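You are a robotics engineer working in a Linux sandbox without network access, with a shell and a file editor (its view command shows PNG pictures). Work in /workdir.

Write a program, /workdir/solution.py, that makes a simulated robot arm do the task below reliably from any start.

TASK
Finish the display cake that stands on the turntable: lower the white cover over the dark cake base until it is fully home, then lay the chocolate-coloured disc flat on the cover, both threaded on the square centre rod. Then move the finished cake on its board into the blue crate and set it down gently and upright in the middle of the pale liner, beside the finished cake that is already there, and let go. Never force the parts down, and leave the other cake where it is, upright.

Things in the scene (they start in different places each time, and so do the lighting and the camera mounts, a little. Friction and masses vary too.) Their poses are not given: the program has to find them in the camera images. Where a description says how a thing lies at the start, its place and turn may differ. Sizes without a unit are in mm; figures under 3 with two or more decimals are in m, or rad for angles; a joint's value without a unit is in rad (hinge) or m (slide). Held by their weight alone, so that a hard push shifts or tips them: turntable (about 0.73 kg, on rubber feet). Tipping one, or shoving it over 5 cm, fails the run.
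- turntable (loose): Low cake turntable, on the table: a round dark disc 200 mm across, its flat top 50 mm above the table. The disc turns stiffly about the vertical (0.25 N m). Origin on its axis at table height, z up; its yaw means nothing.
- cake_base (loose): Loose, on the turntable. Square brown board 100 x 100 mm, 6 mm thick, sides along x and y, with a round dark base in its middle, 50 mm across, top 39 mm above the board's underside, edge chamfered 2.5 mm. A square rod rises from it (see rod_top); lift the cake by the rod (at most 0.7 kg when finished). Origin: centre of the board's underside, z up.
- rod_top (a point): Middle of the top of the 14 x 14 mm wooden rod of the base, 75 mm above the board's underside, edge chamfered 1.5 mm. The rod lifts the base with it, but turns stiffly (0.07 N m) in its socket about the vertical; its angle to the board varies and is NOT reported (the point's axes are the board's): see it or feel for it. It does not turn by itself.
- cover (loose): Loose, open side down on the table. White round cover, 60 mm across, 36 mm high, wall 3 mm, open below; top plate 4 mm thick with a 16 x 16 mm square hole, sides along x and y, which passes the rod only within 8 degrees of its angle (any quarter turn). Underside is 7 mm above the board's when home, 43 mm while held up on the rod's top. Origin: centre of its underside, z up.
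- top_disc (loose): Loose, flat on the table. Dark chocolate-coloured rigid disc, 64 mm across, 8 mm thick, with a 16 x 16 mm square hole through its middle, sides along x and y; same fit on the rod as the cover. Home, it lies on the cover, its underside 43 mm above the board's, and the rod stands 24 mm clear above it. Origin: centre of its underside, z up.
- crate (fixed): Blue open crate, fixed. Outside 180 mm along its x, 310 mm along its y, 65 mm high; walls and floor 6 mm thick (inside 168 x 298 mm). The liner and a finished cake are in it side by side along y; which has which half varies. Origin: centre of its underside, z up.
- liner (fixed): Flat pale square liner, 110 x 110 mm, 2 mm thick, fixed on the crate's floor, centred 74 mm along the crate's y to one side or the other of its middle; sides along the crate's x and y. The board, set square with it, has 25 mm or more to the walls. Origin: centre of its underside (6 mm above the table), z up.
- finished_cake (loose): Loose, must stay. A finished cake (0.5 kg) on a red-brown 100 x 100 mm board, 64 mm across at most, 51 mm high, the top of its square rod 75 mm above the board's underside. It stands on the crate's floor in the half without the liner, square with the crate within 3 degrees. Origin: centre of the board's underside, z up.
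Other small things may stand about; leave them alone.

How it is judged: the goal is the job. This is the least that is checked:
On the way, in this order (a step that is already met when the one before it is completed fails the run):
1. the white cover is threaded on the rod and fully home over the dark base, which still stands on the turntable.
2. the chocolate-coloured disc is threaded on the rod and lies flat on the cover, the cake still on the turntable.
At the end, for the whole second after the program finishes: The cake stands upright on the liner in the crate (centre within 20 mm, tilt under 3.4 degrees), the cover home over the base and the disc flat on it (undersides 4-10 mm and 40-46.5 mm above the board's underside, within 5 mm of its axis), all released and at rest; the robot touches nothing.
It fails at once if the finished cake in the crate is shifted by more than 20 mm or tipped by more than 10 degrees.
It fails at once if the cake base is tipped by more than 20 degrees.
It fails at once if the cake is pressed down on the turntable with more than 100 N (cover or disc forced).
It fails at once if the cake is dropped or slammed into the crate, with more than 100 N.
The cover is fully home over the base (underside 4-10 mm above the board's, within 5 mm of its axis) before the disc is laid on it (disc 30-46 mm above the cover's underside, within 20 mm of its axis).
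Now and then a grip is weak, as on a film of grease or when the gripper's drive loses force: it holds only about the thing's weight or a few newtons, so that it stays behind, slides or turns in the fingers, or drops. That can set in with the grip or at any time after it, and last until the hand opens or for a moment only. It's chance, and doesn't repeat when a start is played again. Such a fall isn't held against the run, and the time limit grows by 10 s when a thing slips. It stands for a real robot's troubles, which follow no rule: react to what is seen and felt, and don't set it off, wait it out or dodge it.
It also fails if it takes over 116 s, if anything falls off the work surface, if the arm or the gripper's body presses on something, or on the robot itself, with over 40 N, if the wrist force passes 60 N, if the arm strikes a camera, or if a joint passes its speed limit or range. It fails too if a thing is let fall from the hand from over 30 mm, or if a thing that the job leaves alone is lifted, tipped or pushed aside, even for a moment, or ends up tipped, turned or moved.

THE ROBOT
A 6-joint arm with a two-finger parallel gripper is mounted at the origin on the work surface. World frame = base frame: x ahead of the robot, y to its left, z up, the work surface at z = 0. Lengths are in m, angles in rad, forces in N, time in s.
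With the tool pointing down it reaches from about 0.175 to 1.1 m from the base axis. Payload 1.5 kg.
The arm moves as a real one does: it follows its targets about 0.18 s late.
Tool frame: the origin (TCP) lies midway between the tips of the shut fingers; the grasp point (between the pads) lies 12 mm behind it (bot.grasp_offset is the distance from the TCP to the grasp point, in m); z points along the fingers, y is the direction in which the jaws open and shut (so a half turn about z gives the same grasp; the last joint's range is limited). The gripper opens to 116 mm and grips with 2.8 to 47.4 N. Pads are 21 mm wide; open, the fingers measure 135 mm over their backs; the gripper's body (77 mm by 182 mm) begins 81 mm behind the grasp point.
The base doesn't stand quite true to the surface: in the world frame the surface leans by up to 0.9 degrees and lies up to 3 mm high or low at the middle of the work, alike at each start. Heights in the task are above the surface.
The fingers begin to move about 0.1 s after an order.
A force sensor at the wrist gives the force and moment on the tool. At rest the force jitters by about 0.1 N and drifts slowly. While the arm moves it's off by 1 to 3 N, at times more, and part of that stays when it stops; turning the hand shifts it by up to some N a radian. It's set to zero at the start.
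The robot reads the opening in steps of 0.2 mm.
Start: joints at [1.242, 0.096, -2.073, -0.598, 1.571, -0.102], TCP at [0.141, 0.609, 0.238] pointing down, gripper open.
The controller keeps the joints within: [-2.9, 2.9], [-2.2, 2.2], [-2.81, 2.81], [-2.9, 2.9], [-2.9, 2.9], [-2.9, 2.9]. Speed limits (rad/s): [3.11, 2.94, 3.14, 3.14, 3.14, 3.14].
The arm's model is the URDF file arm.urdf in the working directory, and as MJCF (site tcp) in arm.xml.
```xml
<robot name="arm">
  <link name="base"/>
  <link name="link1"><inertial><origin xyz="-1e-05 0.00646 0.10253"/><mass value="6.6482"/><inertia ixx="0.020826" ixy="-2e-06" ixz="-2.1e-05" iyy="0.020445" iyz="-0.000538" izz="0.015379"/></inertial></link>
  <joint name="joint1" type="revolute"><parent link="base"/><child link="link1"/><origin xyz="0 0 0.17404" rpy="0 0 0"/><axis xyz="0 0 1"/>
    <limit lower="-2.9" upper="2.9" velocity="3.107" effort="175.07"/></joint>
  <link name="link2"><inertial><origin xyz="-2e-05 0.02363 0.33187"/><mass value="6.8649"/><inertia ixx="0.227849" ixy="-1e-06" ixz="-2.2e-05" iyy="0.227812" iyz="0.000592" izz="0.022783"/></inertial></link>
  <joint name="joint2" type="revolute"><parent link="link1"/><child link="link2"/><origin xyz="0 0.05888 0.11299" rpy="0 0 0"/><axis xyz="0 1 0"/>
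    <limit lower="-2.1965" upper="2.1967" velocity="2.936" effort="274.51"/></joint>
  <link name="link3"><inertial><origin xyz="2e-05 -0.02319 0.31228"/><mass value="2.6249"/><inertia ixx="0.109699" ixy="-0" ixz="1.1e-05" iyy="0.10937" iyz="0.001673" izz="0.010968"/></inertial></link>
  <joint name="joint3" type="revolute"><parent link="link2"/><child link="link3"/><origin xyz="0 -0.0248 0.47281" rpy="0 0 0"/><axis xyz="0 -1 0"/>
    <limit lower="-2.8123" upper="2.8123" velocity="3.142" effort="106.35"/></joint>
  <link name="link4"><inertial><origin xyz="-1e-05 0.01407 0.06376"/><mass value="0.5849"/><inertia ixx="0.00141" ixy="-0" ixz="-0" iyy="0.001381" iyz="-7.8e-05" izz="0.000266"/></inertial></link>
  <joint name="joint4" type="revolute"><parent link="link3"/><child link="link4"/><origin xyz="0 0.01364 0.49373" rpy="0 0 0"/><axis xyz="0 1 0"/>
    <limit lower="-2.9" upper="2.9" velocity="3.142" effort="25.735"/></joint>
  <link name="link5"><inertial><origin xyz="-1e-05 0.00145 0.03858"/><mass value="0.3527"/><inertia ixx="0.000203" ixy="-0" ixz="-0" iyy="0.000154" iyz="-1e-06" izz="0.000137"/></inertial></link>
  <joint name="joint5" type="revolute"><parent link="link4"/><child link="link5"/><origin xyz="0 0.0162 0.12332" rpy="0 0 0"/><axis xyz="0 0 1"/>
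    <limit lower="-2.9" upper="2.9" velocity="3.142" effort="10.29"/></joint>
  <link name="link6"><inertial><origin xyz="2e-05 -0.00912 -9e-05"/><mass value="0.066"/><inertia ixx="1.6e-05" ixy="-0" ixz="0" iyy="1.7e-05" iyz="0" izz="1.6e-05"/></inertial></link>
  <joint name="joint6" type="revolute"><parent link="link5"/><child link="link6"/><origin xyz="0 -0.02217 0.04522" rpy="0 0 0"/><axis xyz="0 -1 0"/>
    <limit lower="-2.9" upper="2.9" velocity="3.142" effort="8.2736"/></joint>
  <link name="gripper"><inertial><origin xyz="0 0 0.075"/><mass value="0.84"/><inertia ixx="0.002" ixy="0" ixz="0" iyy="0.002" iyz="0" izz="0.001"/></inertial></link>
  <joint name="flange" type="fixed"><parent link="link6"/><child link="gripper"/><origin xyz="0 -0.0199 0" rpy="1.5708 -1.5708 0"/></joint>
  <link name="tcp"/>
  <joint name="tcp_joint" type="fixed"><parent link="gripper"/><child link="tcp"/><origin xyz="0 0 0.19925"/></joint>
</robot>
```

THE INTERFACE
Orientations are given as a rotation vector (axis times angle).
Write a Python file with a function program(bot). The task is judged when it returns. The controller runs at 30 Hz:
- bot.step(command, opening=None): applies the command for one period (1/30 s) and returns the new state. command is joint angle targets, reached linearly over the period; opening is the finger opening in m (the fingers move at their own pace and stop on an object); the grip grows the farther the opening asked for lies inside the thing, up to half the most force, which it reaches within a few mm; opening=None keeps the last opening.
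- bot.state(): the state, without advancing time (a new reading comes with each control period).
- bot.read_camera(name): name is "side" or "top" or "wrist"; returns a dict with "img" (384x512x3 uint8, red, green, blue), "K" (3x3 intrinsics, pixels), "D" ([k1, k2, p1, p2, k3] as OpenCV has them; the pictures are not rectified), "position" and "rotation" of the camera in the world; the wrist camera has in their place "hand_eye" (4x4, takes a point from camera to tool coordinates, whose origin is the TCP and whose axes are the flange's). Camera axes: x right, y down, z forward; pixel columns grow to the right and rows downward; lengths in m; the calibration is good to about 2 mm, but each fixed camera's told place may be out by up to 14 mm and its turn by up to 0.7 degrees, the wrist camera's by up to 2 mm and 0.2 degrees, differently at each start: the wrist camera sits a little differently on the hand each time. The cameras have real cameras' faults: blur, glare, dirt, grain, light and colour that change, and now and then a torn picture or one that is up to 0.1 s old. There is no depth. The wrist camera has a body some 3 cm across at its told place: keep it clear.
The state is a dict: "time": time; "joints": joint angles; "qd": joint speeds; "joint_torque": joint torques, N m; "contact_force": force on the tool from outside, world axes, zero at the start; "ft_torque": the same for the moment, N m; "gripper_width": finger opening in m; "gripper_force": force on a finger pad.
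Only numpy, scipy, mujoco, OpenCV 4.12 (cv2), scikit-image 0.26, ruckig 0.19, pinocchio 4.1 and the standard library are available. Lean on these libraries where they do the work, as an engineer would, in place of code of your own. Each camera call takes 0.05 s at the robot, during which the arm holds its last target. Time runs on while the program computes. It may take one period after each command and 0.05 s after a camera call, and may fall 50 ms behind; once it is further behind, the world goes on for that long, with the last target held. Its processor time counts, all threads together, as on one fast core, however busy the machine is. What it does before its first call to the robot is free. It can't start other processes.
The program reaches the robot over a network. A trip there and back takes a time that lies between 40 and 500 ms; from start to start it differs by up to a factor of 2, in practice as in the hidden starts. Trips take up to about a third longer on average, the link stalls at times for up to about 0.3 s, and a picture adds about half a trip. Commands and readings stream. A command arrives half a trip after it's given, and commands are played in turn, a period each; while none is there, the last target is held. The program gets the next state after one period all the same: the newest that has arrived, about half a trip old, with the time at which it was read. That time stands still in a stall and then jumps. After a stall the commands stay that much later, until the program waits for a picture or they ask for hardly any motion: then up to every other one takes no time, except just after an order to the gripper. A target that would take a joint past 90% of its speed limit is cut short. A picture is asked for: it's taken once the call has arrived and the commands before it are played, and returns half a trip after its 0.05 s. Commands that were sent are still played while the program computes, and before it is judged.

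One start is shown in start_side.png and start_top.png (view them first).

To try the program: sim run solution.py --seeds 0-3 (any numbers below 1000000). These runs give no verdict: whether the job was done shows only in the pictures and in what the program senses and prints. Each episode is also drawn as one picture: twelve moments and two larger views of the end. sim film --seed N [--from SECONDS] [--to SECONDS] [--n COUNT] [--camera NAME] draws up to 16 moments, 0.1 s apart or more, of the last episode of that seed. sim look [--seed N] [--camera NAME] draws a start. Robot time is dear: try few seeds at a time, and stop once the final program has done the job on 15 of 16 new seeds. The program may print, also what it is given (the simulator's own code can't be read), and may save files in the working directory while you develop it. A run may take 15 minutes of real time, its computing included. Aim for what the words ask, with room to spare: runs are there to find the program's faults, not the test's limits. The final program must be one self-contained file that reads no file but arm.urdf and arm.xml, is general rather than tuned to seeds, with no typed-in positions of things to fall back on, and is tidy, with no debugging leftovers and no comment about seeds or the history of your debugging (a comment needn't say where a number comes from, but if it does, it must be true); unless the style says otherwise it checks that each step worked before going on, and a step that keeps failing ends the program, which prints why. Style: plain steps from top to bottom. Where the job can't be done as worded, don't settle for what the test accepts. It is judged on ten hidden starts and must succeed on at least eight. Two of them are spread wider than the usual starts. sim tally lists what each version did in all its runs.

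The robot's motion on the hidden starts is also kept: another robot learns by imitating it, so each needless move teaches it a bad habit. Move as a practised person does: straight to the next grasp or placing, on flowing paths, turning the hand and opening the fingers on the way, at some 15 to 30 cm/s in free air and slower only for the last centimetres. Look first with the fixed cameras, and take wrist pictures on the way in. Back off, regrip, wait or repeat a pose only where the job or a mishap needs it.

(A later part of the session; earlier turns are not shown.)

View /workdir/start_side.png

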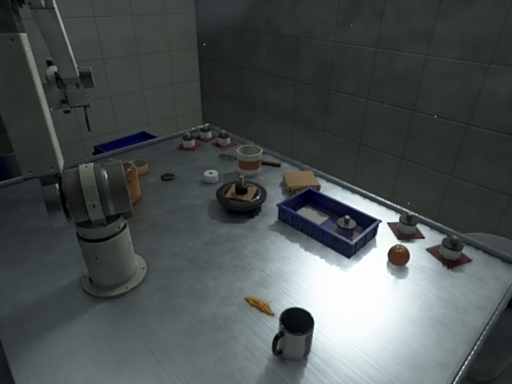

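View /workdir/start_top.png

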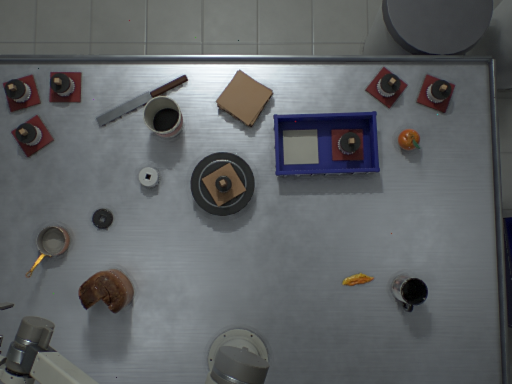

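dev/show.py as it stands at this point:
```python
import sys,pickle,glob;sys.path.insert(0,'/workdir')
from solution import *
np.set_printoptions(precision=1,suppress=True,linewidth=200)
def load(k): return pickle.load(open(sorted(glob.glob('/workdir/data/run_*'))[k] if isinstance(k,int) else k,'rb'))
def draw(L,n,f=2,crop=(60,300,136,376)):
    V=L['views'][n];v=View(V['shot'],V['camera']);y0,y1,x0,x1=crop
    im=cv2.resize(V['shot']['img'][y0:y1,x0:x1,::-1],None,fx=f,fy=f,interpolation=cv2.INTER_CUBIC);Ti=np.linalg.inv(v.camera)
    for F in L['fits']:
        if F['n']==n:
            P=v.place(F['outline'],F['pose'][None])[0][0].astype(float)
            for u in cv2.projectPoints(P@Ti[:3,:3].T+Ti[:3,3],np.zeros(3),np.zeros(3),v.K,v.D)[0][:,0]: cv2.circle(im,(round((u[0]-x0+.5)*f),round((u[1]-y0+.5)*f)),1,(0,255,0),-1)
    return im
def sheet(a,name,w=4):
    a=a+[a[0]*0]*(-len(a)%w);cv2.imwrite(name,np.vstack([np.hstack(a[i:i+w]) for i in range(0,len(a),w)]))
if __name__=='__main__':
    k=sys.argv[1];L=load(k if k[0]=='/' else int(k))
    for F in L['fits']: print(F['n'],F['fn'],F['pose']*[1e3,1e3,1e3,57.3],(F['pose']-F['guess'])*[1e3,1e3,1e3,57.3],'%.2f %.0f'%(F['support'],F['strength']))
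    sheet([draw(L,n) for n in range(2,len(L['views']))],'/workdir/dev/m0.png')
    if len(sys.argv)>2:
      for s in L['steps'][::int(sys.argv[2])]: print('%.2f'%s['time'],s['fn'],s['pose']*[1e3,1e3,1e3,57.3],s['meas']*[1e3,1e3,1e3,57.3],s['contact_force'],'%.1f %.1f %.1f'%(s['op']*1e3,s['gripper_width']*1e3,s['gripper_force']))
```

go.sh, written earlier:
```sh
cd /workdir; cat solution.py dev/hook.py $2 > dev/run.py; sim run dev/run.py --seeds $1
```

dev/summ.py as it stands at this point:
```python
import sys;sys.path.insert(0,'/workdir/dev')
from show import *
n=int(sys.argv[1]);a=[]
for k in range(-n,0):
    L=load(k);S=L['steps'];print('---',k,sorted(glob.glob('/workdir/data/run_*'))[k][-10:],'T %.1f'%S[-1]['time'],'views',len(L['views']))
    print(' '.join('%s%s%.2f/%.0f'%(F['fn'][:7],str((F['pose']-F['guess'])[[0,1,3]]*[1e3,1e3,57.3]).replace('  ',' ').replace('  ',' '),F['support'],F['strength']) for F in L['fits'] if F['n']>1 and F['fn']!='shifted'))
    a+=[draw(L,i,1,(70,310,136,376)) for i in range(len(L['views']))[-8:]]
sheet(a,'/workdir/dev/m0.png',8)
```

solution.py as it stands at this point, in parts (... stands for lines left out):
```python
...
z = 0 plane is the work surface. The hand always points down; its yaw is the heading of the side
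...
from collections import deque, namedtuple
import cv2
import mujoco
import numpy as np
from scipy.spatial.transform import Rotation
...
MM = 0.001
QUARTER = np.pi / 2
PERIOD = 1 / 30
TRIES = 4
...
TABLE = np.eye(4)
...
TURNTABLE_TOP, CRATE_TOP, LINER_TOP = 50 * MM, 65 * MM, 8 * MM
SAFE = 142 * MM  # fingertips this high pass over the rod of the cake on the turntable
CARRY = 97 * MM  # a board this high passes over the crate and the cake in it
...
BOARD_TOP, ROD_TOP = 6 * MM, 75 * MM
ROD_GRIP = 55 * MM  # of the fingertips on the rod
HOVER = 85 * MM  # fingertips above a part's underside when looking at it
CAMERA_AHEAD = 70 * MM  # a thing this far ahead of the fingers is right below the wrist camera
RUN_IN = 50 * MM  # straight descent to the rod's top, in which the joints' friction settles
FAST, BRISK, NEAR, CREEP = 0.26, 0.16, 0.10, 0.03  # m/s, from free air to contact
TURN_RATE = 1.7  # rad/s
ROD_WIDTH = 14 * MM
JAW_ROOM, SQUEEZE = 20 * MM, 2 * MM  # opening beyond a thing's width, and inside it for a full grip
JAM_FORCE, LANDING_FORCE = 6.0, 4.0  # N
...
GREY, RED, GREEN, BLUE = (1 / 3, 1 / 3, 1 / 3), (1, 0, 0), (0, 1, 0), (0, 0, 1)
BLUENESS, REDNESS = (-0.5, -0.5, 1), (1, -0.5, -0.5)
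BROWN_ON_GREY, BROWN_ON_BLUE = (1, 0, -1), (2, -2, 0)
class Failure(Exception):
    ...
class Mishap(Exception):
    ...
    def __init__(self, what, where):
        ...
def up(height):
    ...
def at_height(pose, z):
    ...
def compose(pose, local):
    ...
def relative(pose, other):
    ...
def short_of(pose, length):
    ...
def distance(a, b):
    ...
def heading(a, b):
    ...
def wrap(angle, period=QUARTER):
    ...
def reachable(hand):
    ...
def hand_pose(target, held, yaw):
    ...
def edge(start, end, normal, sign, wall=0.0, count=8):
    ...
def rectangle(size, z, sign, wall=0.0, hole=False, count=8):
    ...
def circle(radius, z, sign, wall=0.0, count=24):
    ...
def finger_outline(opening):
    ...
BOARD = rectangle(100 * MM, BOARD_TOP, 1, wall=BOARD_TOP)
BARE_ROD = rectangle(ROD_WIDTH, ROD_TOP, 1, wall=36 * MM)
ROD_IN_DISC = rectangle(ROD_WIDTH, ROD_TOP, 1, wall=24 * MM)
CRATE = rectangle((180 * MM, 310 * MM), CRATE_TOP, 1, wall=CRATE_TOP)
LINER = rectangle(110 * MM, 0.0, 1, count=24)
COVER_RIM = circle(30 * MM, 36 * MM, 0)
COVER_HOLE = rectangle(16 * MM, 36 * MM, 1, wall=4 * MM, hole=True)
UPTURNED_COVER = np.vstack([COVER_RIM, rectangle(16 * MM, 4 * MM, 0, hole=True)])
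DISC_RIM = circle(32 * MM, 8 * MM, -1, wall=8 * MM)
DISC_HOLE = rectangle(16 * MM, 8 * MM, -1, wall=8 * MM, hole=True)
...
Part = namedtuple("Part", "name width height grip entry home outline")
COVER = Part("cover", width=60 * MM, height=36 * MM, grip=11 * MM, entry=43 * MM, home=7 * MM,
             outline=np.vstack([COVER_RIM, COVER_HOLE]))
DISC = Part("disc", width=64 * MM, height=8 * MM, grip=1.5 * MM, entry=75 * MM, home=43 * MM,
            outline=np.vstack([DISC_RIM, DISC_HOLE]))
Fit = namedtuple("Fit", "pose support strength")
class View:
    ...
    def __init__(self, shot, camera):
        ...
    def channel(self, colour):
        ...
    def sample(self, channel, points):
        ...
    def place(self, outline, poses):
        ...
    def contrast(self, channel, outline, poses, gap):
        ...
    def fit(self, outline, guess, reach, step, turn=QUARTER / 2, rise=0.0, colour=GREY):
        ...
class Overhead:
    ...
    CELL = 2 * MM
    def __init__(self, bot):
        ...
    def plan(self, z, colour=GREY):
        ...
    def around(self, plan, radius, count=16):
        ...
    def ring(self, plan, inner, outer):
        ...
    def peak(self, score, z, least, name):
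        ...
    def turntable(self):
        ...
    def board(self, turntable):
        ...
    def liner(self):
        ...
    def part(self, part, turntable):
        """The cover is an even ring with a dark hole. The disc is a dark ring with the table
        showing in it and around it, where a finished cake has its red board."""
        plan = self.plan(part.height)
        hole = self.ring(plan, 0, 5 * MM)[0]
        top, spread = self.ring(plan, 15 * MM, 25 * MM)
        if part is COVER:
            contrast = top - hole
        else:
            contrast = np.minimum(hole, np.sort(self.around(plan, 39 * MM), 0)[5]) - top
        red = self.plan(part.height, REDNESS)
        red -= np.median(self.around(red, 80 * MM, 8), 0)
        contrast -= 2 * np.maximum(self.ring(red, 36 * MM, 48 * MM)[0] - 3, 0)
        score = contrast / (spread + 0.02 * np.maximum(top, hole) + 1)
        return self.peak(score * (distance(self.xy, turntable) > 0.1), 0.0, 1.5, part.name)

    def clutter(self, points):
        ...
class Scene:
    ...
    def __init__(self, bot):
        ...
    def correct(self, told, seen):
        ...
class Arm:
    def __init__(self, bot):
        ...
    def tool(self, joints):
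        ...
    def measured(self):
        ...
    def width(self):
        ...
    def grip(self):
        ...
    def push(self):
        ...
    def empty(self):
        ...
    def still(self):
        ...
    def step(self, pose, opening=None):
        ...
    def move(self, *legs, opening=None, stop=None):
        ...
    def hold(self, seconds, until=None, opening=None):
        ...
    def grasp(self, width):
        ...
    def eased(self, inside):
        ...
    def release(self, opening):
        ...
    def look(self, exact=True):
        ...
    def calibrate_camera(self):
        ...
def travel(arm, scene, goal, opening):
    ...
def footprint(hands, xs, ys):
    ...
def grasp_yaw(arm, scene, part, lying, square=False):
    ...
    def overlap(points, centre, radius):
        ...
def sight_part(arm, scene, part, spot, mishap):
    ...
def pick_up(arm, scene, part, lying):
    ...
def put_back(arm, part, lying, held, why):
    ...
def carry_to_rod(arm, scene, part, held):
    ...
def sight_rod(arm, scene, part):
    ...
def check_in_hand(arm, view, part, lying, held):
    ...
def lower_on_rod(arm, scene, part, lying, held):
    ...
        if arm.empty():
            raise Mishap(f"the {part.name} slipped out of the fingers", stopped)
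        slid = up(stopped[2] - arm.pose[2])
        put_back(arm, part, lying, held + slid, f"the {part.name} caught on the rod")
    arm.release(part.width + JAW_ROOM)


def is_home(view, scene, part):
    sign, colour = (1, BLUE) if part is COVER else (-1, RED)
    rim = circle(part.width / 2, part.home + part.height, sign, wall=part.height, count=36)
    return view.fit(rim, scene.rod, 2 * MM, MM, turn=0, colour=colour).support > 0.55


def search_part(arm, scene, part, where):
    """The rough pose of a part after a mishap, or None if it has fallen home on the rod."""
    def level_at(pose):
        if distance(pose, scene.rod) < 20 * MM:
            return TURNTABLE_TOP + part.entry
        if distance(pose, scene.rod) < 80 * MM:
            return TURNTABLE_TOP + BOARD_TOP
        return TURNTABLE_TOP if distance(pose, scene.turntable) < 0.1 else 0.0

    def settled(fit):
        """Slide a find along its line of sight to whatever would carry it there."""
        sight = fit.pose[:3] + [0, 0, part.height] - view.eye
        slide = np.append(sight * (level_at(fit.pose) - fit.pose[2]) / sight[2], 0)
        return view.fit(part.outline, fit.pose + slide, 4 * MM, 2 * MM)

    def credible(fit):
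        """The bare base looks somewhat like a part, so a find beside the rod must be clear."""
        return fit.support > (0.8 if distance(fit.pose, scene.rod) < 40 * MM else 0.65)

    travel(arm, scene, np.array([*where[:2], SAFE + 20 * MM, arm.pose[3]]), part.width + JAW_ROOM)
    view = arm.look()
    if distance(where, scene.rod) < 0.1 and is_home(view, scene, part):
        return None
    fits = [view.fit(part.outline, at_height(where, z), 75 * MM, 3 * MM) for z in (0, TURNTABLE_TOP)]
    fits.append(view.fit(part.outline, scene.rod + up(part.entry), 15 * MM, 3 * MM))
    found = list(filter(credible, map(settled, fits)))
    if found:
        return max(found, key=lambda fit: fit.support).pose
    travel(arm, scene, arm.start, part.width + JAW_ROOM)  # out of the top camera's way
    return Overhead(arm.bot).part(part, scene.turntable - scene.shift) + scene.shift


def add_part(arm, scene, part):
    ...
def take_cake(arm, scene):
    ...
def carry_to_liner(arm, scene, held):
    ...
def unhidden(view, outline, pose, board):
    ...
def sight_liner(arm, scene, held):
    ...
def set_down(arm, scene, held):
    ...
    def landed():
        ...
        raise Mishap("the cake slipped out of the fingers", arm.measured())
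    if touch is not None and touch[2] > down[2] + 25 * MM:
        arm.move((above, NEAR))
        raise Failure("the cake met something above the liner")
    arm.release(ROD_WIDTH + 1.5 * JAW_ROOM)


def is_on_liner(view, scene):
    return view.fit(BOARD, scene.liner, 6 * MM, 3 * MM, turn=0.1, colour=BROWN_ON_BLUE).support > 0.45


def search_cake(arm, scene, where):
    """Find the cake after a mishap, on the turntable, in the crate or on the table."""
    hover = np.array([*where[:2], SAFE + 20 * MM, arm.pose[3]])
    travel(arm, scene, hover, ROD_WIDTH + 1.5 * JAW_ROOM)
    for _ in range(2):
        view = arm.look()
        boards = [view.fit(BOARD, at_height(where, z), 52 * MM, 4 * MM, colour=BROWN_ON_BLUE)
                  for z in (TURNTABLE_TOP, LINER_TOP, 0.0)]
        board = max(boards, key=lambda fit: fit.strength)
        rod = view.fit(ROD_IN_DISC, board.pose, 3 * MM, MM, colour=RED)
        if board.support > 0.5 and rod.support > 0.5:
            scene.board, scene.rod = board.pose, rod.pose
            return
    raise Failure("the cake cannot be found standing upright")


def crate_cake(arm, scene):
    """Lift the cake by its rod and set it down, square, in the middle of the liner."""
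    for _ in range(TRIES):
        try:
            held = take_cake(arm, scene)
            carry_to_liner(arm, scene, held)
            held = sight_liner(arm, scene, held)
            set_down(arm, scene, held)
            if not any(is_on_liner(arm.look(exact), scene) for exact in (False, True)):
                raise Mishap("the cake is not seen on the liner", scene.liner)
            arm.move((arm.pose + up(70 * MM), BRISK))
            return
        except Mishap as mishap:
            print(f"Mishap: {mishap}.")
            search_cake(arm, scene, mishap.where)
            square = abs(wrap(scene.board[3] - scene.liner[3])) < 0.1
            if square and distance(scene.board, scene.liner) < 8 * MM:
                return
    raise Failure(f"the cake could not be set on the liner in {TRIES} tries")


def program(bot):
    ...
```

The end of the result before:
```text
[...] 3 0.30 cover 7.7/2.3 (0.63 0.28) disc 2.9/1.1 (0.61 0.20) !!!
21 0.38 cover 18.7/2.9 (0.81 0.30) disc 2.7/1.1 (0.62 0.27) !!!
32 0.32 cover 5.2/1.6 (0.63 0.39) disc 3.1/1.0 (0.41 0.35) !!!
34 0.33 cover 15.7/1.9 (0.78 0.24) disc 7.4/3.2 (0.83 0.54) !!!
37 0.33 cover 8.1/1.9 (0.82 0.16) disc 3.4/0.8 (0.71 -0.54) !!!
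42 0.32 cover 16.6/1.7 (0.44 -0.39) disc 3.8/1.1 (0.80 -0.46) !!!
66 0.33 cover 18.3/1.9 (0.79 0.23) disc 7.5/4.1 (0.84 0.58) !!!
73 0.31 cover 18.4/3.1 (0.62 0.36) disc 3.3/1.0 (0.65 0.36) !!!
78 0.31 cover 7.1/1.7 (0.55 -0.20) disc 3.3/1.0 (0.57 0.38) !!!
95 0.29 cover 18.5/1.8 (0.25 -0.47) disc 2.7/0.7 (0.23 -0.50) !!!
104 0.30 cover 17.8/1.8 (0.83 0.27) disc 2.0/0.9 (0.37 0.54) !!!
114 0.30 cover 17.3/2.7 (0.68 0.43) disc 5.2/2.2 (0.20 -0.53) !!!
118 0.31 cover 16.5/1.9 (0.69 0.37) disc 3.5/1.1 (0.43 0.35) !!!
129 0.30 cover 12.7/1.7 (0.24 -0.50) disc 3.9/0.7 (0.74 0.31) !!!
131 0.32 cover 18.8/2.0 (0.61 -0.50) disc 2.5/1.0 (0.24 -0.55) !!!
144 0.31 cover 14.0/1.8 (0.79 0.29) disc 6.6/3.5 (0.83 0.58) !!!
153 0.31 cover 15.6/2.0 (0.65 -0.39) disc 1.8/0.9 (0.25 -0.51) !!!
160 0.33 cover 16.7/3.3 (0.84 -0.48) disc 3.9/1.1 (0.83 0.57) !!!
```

```bash
cd /workdir; cp dev/m2.png dev/t2.png; python -c "
import cv2,numpy as np
cv2.imwrite('dev/t.png',cv2.resize(np.hstack([cv2.imread(f'dev/m{k}.png') for k in (2,3,4)]),None,fx=.42,fy=.42,interpolation=cv2.INTER_AREA))
cv2.imwrite('dev/t3.png',np.hstack([cv2.resize(cv2.imread(f'data/top/{k}.png')[100:280,80:260],None,fx=2.5,fy=2.5) for k in (104,153,131,95)]))"
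python - <<'E'
import sys;sys.path.insert(0,'dev')
from show import *
a=[]
for k in(-2,-1):
  L=load(k);ns=sorted({F['n'] for F in L['fits'] if F['n']>=7})
  for F in L['fits']:
    if F['n']>=7: print(k,F['n'],F['fn'],F['pose']*[1e3,1e3,1e3,57.3],'%.2f %.0f'%(F['support'],F['strength']))
  a+=([draw(L,n,1,(0,320,76,436)) for n in ns]+[np.zeros((320,360,3),'u1')]*5)[:5]
sheet(a,'dev/m0.png',5)
E
python dev/show.py -1 3 >/tmp/o; tail -22 /tmp/o;python - <<'E'
import sys;sys.path.insert(0,'dev')
from show import *
a=[]
for k in(-2,-1):
  L=load(k);ns=sorted({F['n'] for F in L['fits'] if F['n']>=7})
  a+=([draw(L,n,1,(0,320,76,436)) for n in ns]+[np.zeros((320,360,3),'u1')]*5)[:5]
sheet(a,'dev/m0.png',5)
E
```

View /workdir/dev/m0.png

View /workdir/dev/t.png

View /workdir/dev/t3.png

```text
-2 7 is_home [471.   91.3  50.   -4.7] 0.86 9
-2 9 search_cake [ 408.6 -394.1   50.   -86.2] 0.66 20
-2 9 search_cake [ 417.7 -389.7    8.   -85. ] 0.88 34
-2 9 search_cake [ 417.7 -389.3    0.   -84.1] 0.84 30
-2 9 search_cake [ 412.8 -390.6    8.  -134.5] 0.27 14
-2 10 search_cake [ 408.6 -394.    50.   -86.6] 0.66 20
-2 10 search_cake [ 417.8 -390.1    8.   -84.8] 0.88 34
-2 10 search_cake [ 418.  -389.2    0.   -83.7] 0.84 30
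-2 10 search_cake [ 416.9 -387.1    8.   -35.5] 0.19 4
-1 7 is_home [652.    8.2  50.  -15.5] 0.81 9
-1 9 search_cake [ 531.8 -240.8   50.   -87.4] 0.44 12
-1 9 search_cake [ 538.  -238.2    8.   -88.1] 0.78 21
-1 9 search_cake [ 537.6 -237.3    0.   -87.4] 0.78 19
-1 9 search_cake [ 542.4 -243.     8.   -89.4] 0.92 16
28.27 travel [ 537.7 -238.   160.6  -93.9] [ 537.9 -238.   152.6  -93.9] [-0.1  1.1  0.1] 44.0 13.0 0.0
28.35 travel [ 537.7 -238.   161.9  -93.9] [ 537.9 -238.   152.6  -93.9] [-0.   1.1  0.2] 44.0 20.1 0.0
28.43 look [ 537.7 -238.   162.   -93.9] [ 537.9 -238.   152.6  -93.9] [-0.1  0.9  0.1] 44.0 30.4 0.0
28.58 look [ 537.7 -238.   162.   -93.9] [ 537.3 -237.7  154.7  -93.9] [-0.2  1.  -0.8] 44.0 43.1 0.0
28.68 look [ 537.7 -238.   162.   -93.9] [ 536.1 -237.1  157.   -93.9] [-0.2  0.6  0.3] 44.0 43.9 0.0
28.77 look [ 537.7 -238.   162.   -93.9] [ 535.6 -236.7  158.5  -93.9] [-0.1  0.6  0.2] 44.0 43.9 0.0
29.39 take_cake [ 537.7 -238.   162.   -93.9] [ 537.6 -237.9  161.7  -93.9] [-0.1  1.1  0.3] 44.0 43.9 0.0
29.44 take_cake [ 538.  -238.2  161.9  -93.7] [ 537.6 -237.9  161.7  -93.9] [-0.2  1.   0.1] 44.0 43.9 0.0
29.52 take_cake [ 539.1 -239.4  160.9  -92.6] [ 537.7 -237.9  161.8  -93.9] [-0.3  1.1  0.3] 44.0 43.9 0.0
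29.70 take_cake [ 540.7 -241.3  156.9  -91. ] [ 537.7 -237.9  161.8  -93.9] [-0.1  1.   0.3] 44.0 43.9 0.0
29.77 take_cake [ 542.  -242.6  149.5  -89.8] [ 537.7 -237.9  161.9  -93.9] [0.1 0.9 0.3] 44.0 43.9 0.0
29.88 take_cake [ 542.4 -243.   139.9  -89.4] [ 537.7 -237.9  162.1  -93.7] [-0.2  1.1  0.2] 44.0 43.9 0.0
29.98 take_cake [ 542.4 -243.   129.9  -89.4] [ 538.5 -238.6  162.9  -93.1] [-0.6  1.2  0.1] 44.0 43.9 0.0
30.08 take_cake [ 542.4 -243.   119.9  -89.4] [ 539.5 -240.   162.2  -91.9] [-0.6  1.   0.3] 44.0 43.9 0.0
30.17 take_cake [ 542.4 -243.   109.9  -89.4] [ 541.1 -241.6  158.   -90.9] [-0.3  1.2  1. ] 44.0 43.9 0.0
30.23 take_cake [ 542.4 -243.    99.9  -89.4] [ 542.  -242.5  153.4  -90.4] [-0.4  1.1  0.6] 44.0 43.9 0.0
30.39 take_cake [ 542.4 -243.    89.9  -89.4] [ 545.4 -244.9  139.1  -89.6] [-0.6  0.5  0.5] 44.0 43.9 0.0
30.49 take_cake [ 542.4 -243.    80.   -89.4] [ 545.8 -245.2  129.2  -89.5] [ 0.2  0.9 -0.2] 44.0 43.9 0.0
30.60 take_cake [ 542.4 -243.    71.3  -89.4] [ 544.  -244.3  116.8  -89.5] [ 0.6  1.2 -0.7] 44.0 43.9 0.0
30.69 take_cake [ 542.4 -243.    65.6  -89.4] [ 542.9 -243.8  106.7  -89.5] [0.4 1.5 0. ] 44.0 43.9 0.0
30.80 take_cake [ 542.4 -243.    63.3  -89.4] [ 542.6 -243.7   95.7  -89.5] [ 0.2  1.1 -0.1] 44.0 43.9 0.0
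30.88 take_cake [ 542.4 -243.    63.   -89.4] [ 542.5 -243.9   87.5  -89.5] [-2.1  1.   4.5] 44.0 43.9 2.1
```

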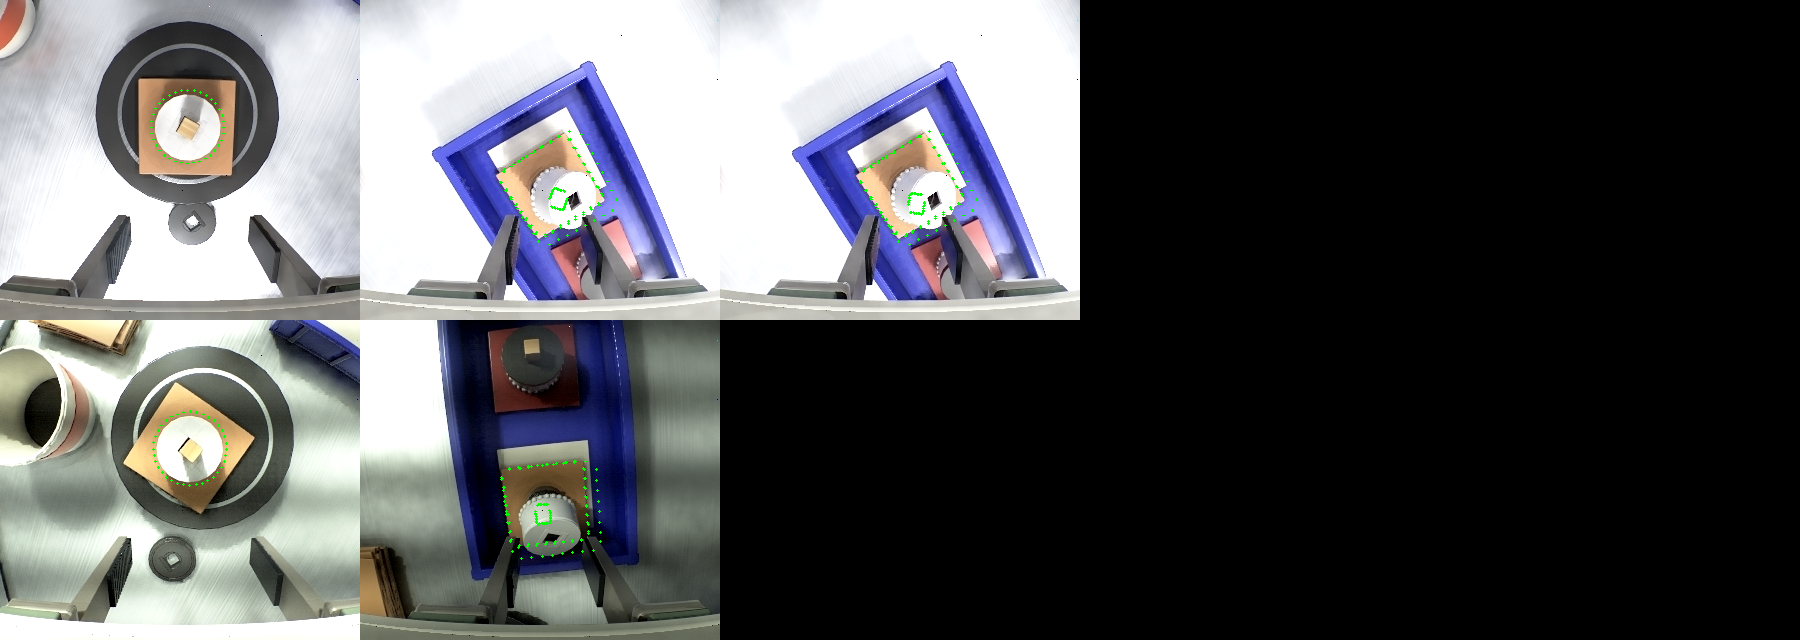

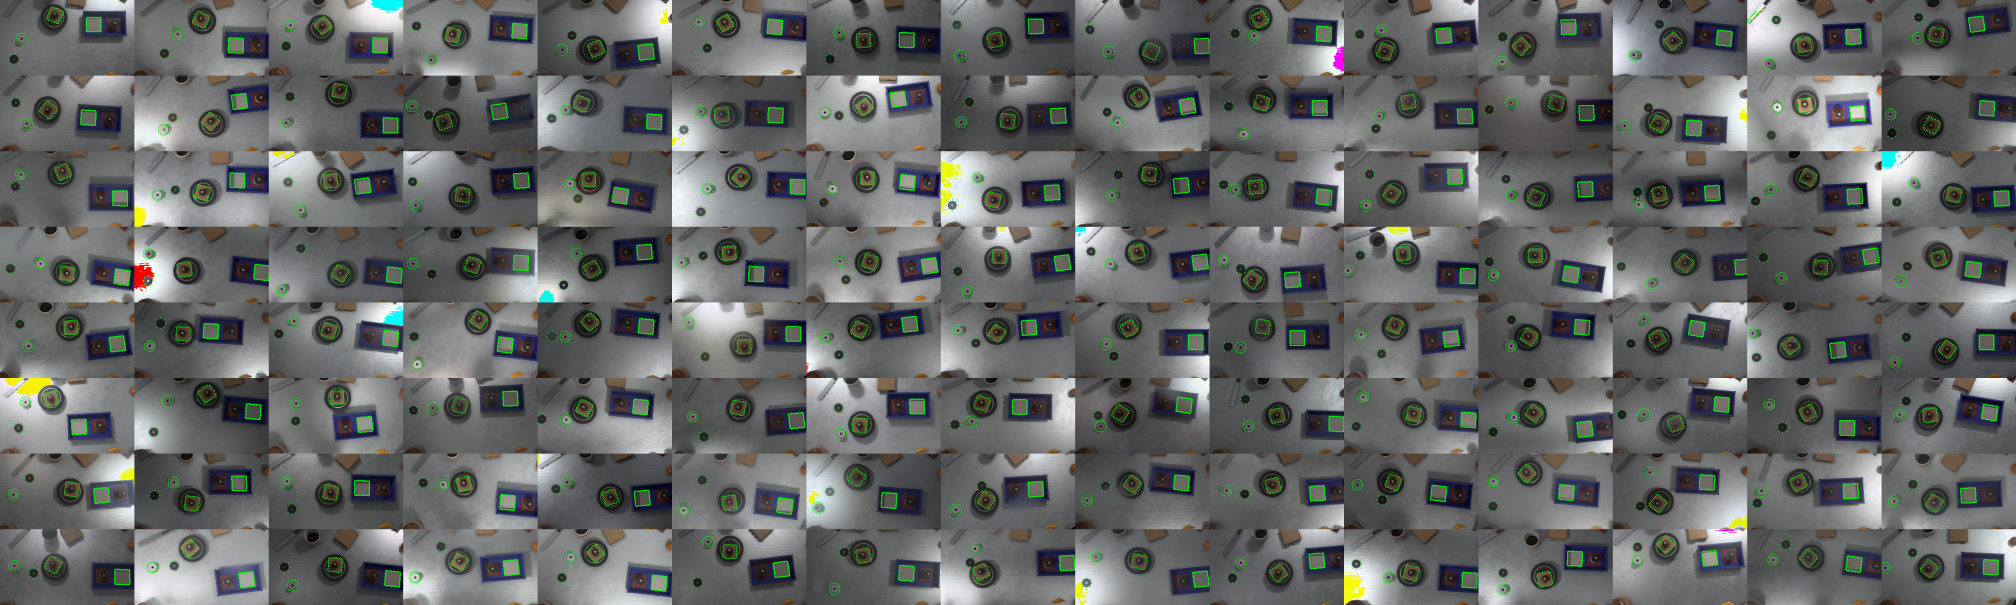

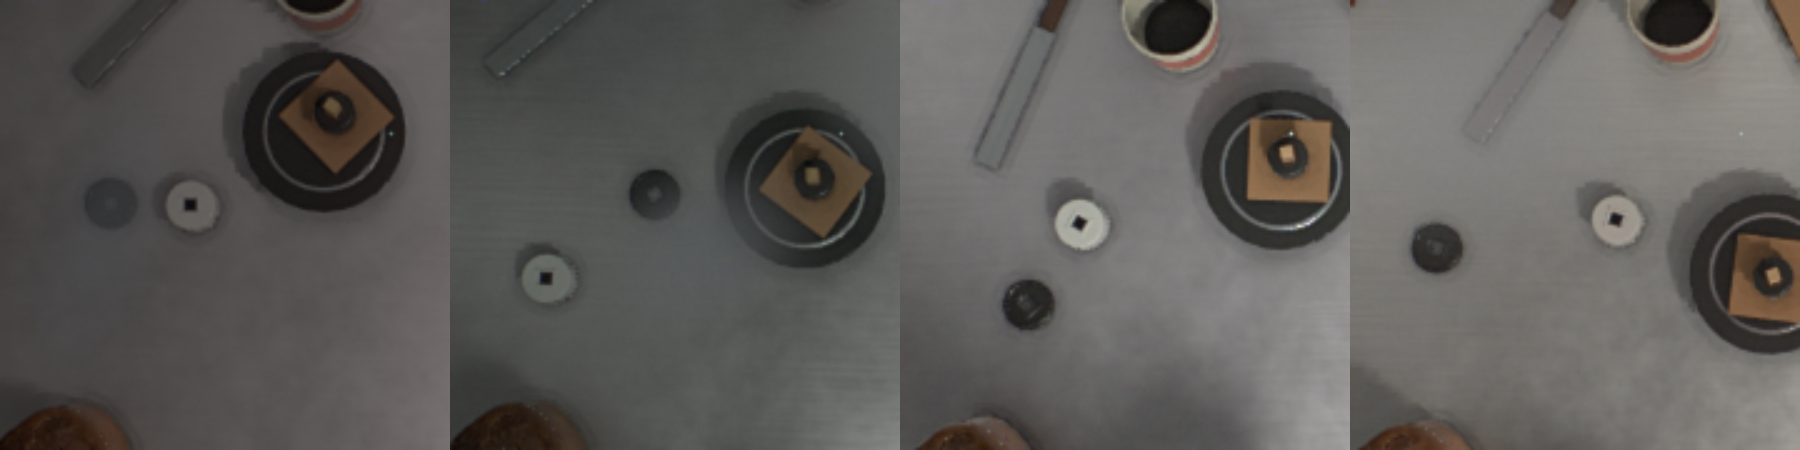

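```bash
cd /workdir; python - <<'E'
import sys;sys.path.insert(0,'dev')
from show import *
for k in range(-len(glob.glob('data/run_*')),0):
  L=load(k)
  for F in L['fits']:
    if F['fn']=='is_home' and F['support']>.4:
      V=L['views'][F['n']];v=View(V['shot'],V['camera']);o=[]
      for part,sign,col in((COVER,1,BLUE),(DISC,-1,RED),(COVER,1,GREEN),(DISC,-1,GREEN)):
        f=v.fit(circle(part.width/2,part.home+part.height,sign,wall=part.height,count=36),F['guess'],.002,.001,turn=0,colour=col);o.append('%.2f/%3.0f'%f[1:])
      print(k,F['n'],'cover' if F['outline'][0,6]>0 else 'disc ',*o)
E
python - <<'E'
exec(open('/workdir/dev/ed.py').read())
rep("contrast = np.minimum(hole, np.sort(self.around(plan, 39 * MM), 0)[5]) - top","outside = np.sort(self.around(plan, 39 * MM), 0)[5]\n            contrast = np.minimum(2 * (hole - top), outside - top)  # the hole may be in shadow")
save()
E
python dev/ttop.py
```

```text
-18 4 cover 0.92/ 37 0.08/ -2 0.87/ 33 0.04/ -1
-18 9 disc  0.18/  4 0.74/ 24 0.18/  3 0.70/ 20
-17 4 cover 0.96/ 21 0.08/ -0 0.77/ 18 0.00/ -1
-17 7 disc  0.28/  7 0.74/ 39 0.28/  5 0.74/ 33
-16 4 cover 0.96/ 58 0.33/  6 0.96/ 44 0.33/  5
-16 7 disc  0.63/ 14 1.00/ 57 0.57/ 15 1.00/ 47
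-15 4 cover 1.00/ 61 0.20/ -0 0.94/ 55 0.17/  1
-15 7 disc  0.57/  5 0.87/ 38 0.50/  4 0.84/ 31
-14 4 cover 0.96/ 63 0.25/ -6 0.96/ 50 0.25/ -3
-14 7 disc  0.57/ 18 0.97/ 48 0.53/ 18 1.00/ 39
-13 4 cover 0.82/ 56 0.28/ -5 0.78/ 53 0.22/ -8
-13 7 disc  0.49/ 12 0.80/ 49 0.46/  9 0.80/ 41
-12 4 cover 0.96/ 42 0.09/ -5 0.96/ 37 0.06/ -5
-12 7 disc  0.60/  9 0.70/ 38 0.53/  8 0.70/ 30
-11 4 cover 0.96/112 0.29/ -4 0.96/104 0.25/ -5
-11 7 disc  0.58/  9 0.84/ 62 0.51/  7 0.84/ 56
-10 4 cover 0.98/ 34 0.11/ -5 0.98/ 32 0.17/ -5
-10 7 disc  0.66/  3 1.00/ 40 0.54/  2 1.00/ 34
-9 4 cover 0.99/ 68 0.47/  5 0.99/ 64 0.31/  7
-9 7 disc  0.32/  3 0.93/ 34 0.39/  3 0.93/ 27
-8 4 cover 0.88/ 39 0.44/  6 0.70/ 30 0.40/  4
-8 7 disc  0.16/  3 0.67/ 21 0.13/  2 0.70/ 17
-7 5 cover 0.92/ 47 0.20/  4 0.81/ 43 0.04/ -8
-7 9 disc  0.71/ 28 0.92/ 44 0.71/ 27 0.92/ 35
-6 7 cover 1.00/ 71 0.25/ -5 0.99/ 60 0.24/ -2
-6 12 disc  0.57/  6 0.70/ 31 0.47/  6 0.70/ 26
-5 6 cover 0.99/ 30 0.11/ -3 0.95/ 29 0.04/ -2
-5 10 disc  0.49/  5 0.74/ 23 0.48/  4 0.74/ 18
-2 4 cover 0.67/ 41 0.13/ -1 0.49/ 33 0.24/ -4
-2 7 disc  1.00/115 0.86/  9 1.00/ 99 0.33/  5
-1 4 cover 1.00/106 0.23/ -7 0.99/101 0.24/ -7
-1 7 disc  1.00/109 0.81/  9 1.00/ 85 0.47/  5
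0 0.39 cover 19.7/2.2 (0.36 -0.53) disc 19.6/1.6 (0.68 -0.54)
1 0.37 cover 10.4/1.9 (0.66 0.40) disc 14.1/1.4 (0.67 0.42)
2 0.32 cover 18.6/2.4 (0.70 0.34) disc 15.8/1.3 (0.66 0.23)
104 0.29 cover 17.8/1.8 (0.83 0.27) disc 3.9/1.2 (0.68 -0.56) !!!
114 0.29 cover 17.3/2.7 (0.68 0.43) disc 10.3/4.4 (0.20 -0.53) !!!
131 0.30 cover 18.8/2.0 (0.61 -0.50) disc 5.0/2.1 (0.24 -0.55) !!!
153 0.32 cover 15.6/2.0 (0.65 -0.39) disc 3.5/1.0 (0.55 -0.13) !!!
```

```bash
cd /workdir; python - <<'E'
exec(open('/workdir/dev/ed.py').read())
between("def is_home(","def search_part",'''def is_home(view, scene, part):
    """Whether the part's rim shows against the board where it would be when home."""
    def rim(thing, sign, colour):
        outline = circle(thing.width / 2, thing.home + thing.height, sign, thing.height, count=36)
        return view.fit(outline, scene.rod, 2 * MM, MM, turn=0, colour=colour)

    cover = rim(COVER, 1, BLUE)
    if part is COVER:
        return cover.support > 0.5
    disc = rim(DISC, -1, RED)  # the shadow round a bare cover is a dark rim too, but a fainter one
    return disc.support > 0.5 and disc.strength > 0.6 * cover.strength


''')
rep("0.0, 1.5, part.name","0.0, 2, part.name")
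between("        if board.support > 0.5 and rod.support","def crate_cake",'''        scene.board, scene.rod = board.pose, rod.pose
        if board.support > 0.5 and rod.support > 0.5 and is_home(view, scene, DISC):
            return
    raise Failure("the cake is not found upright and whole")


''')
save()
E
bash dev/go.sh 37-38 dev/fe.py; python - <<'E'
import sys;sys.path.insert(0,'dev')
from show import *
a=[]
for k in(-2,-1):
  L=load(k);ns=sorted({F['n'] for F in L['fits'] if F['n']>=7})
  for F in L['fits']:
    if F['fn'] in ('search_cake','rim','is_on_liner'): print(k,F['n'],F['fn'],F['pose']*[1e3,1e3,1e3,57.3],'%.2f %.0f'%(F['support'],F['strength']))
  a+=([draw(L,n,1,(40,320,126,386)) for n in ns]+[np.zeros((280,260,3),'u1')]*8)[:8]
sheet(a,'dev/m0.png',8)
E
```

View /workdir/dev/m0.png

```text
seed 37: ran (46.8 s, 0.82 s of it while the program computed)
  peaks (forces smoothed over 0.04 s; joint_speed as a share of its limit): {'wrist_N': 6.59, 'joint_speed': 0.48}
  printed:
    Mishap: the disc slipped out of the fingers.
    Mishap: the disc slipped out of the fingers.
    Mishap: the cake slipped out of the fingers.
    Stopped: the cake is not found upright and whole.
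    /workdir/data/run_1799223395578.pkl
seed 38: ran (40.52 s, 0.82 s of it while the program computed)
  peaks (forces smoothed over 0.04 s; joint_speed as a share of its limit): {'wrist_N': 6.37, 'joint_speed': 0.4}
  printed:
    Mishap: the disc slipped out of the fingers.
    Mishap: the cake slipped out of the fingers.
    Stopped: the cake is not found upright and whole.
    /workdir/data/run_1799223380748.pkl
seed 37 drawn, picture: /workdir/pics/film_25_37.png
seed 38 drawn, picture: /workdir/pics/film_25_38.png
2 run
-2 4 rim [651.5   9.   50.  -14.6] 1.00 108
-2 7 rim [650.9   9.   50.  -14.6] 1.00 109
-2 7 rim [651.8   8.7  50.  -14.6] 0.69 8
-2 10 rim [648.6   8.2  50.  -14.8] 0.26 5
-2 10 rim [649.7   7.7  50.  -14.8] 0.93 35
-2 12 search_cake [ 543.7 -240.5   50.   -88.2] 0.44 11
-2 12 search_cake [ 537.3 -239.1    8.   -88.7] 0.78 19
-2 12 search_cake [ 536.4 -237.2    0.   -87.3] 0.78 18
-2 12 search_cake [ 537.3 -240.8    8.   -92.2] 0.47 19
-2 13 search_cake [ 542.9 -240.7   50.   -88.3] 0.44 11
-2 13 search_cake [ 536.9 -239.     8.   -88. ] 0.81 20
-2 13 search_cake [ 536.2 -237.3    0.   -87.5] 0.81 19
-2 13 search_cake [ 536.6 -240.6    8.   -91.9] 0.66 25
-2 13 rim [ 535.7 -240.2    8.   -91.9] 1.00 104
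-2 13 rim [ 535.7 -240.8    8.   -91.9] 0.25 -0
-1 4 rim [469.6  91.8  50.   -4.5] 0.60 38
-1 9 rim [469.3  92.1  50.   -4.5] 1.00 101
-1 9 rim [470.4  91.4  50.   -4.5] 0.86 10
-1 12 rim [469.5  90.9  50.   -4.8] 0.64 27
-1 12 rim [469.3  91.9  50.   -4.8] 0.83 60
-1 14 search_cake [ 423.1 -397.9   50.   -85.7] 0.47 17
-1 14 search_cake [ 420.8 -396.6    8.   -85. ] 0.75 29
-1 14 search_cake [ 420.7 -395.3    0.   -85.2] 0.75 27
-1 14 search_cake [ 425.6 -391.7    8.   -66.5] 0.37 21
-1 15 search_cake [ 423.4 -398.3   50.   -86.6] 0.47 17
-1 15 search_cake [ 420.6 -396.4    8.   -85.2] 0.75 30
-1 15 search_cake [ 420.8 -395.1    0.   -85.3] 0.75 28
-1 15 search_cake [ 425.4 -391.5    8.   -65.8] 0.37 21
```

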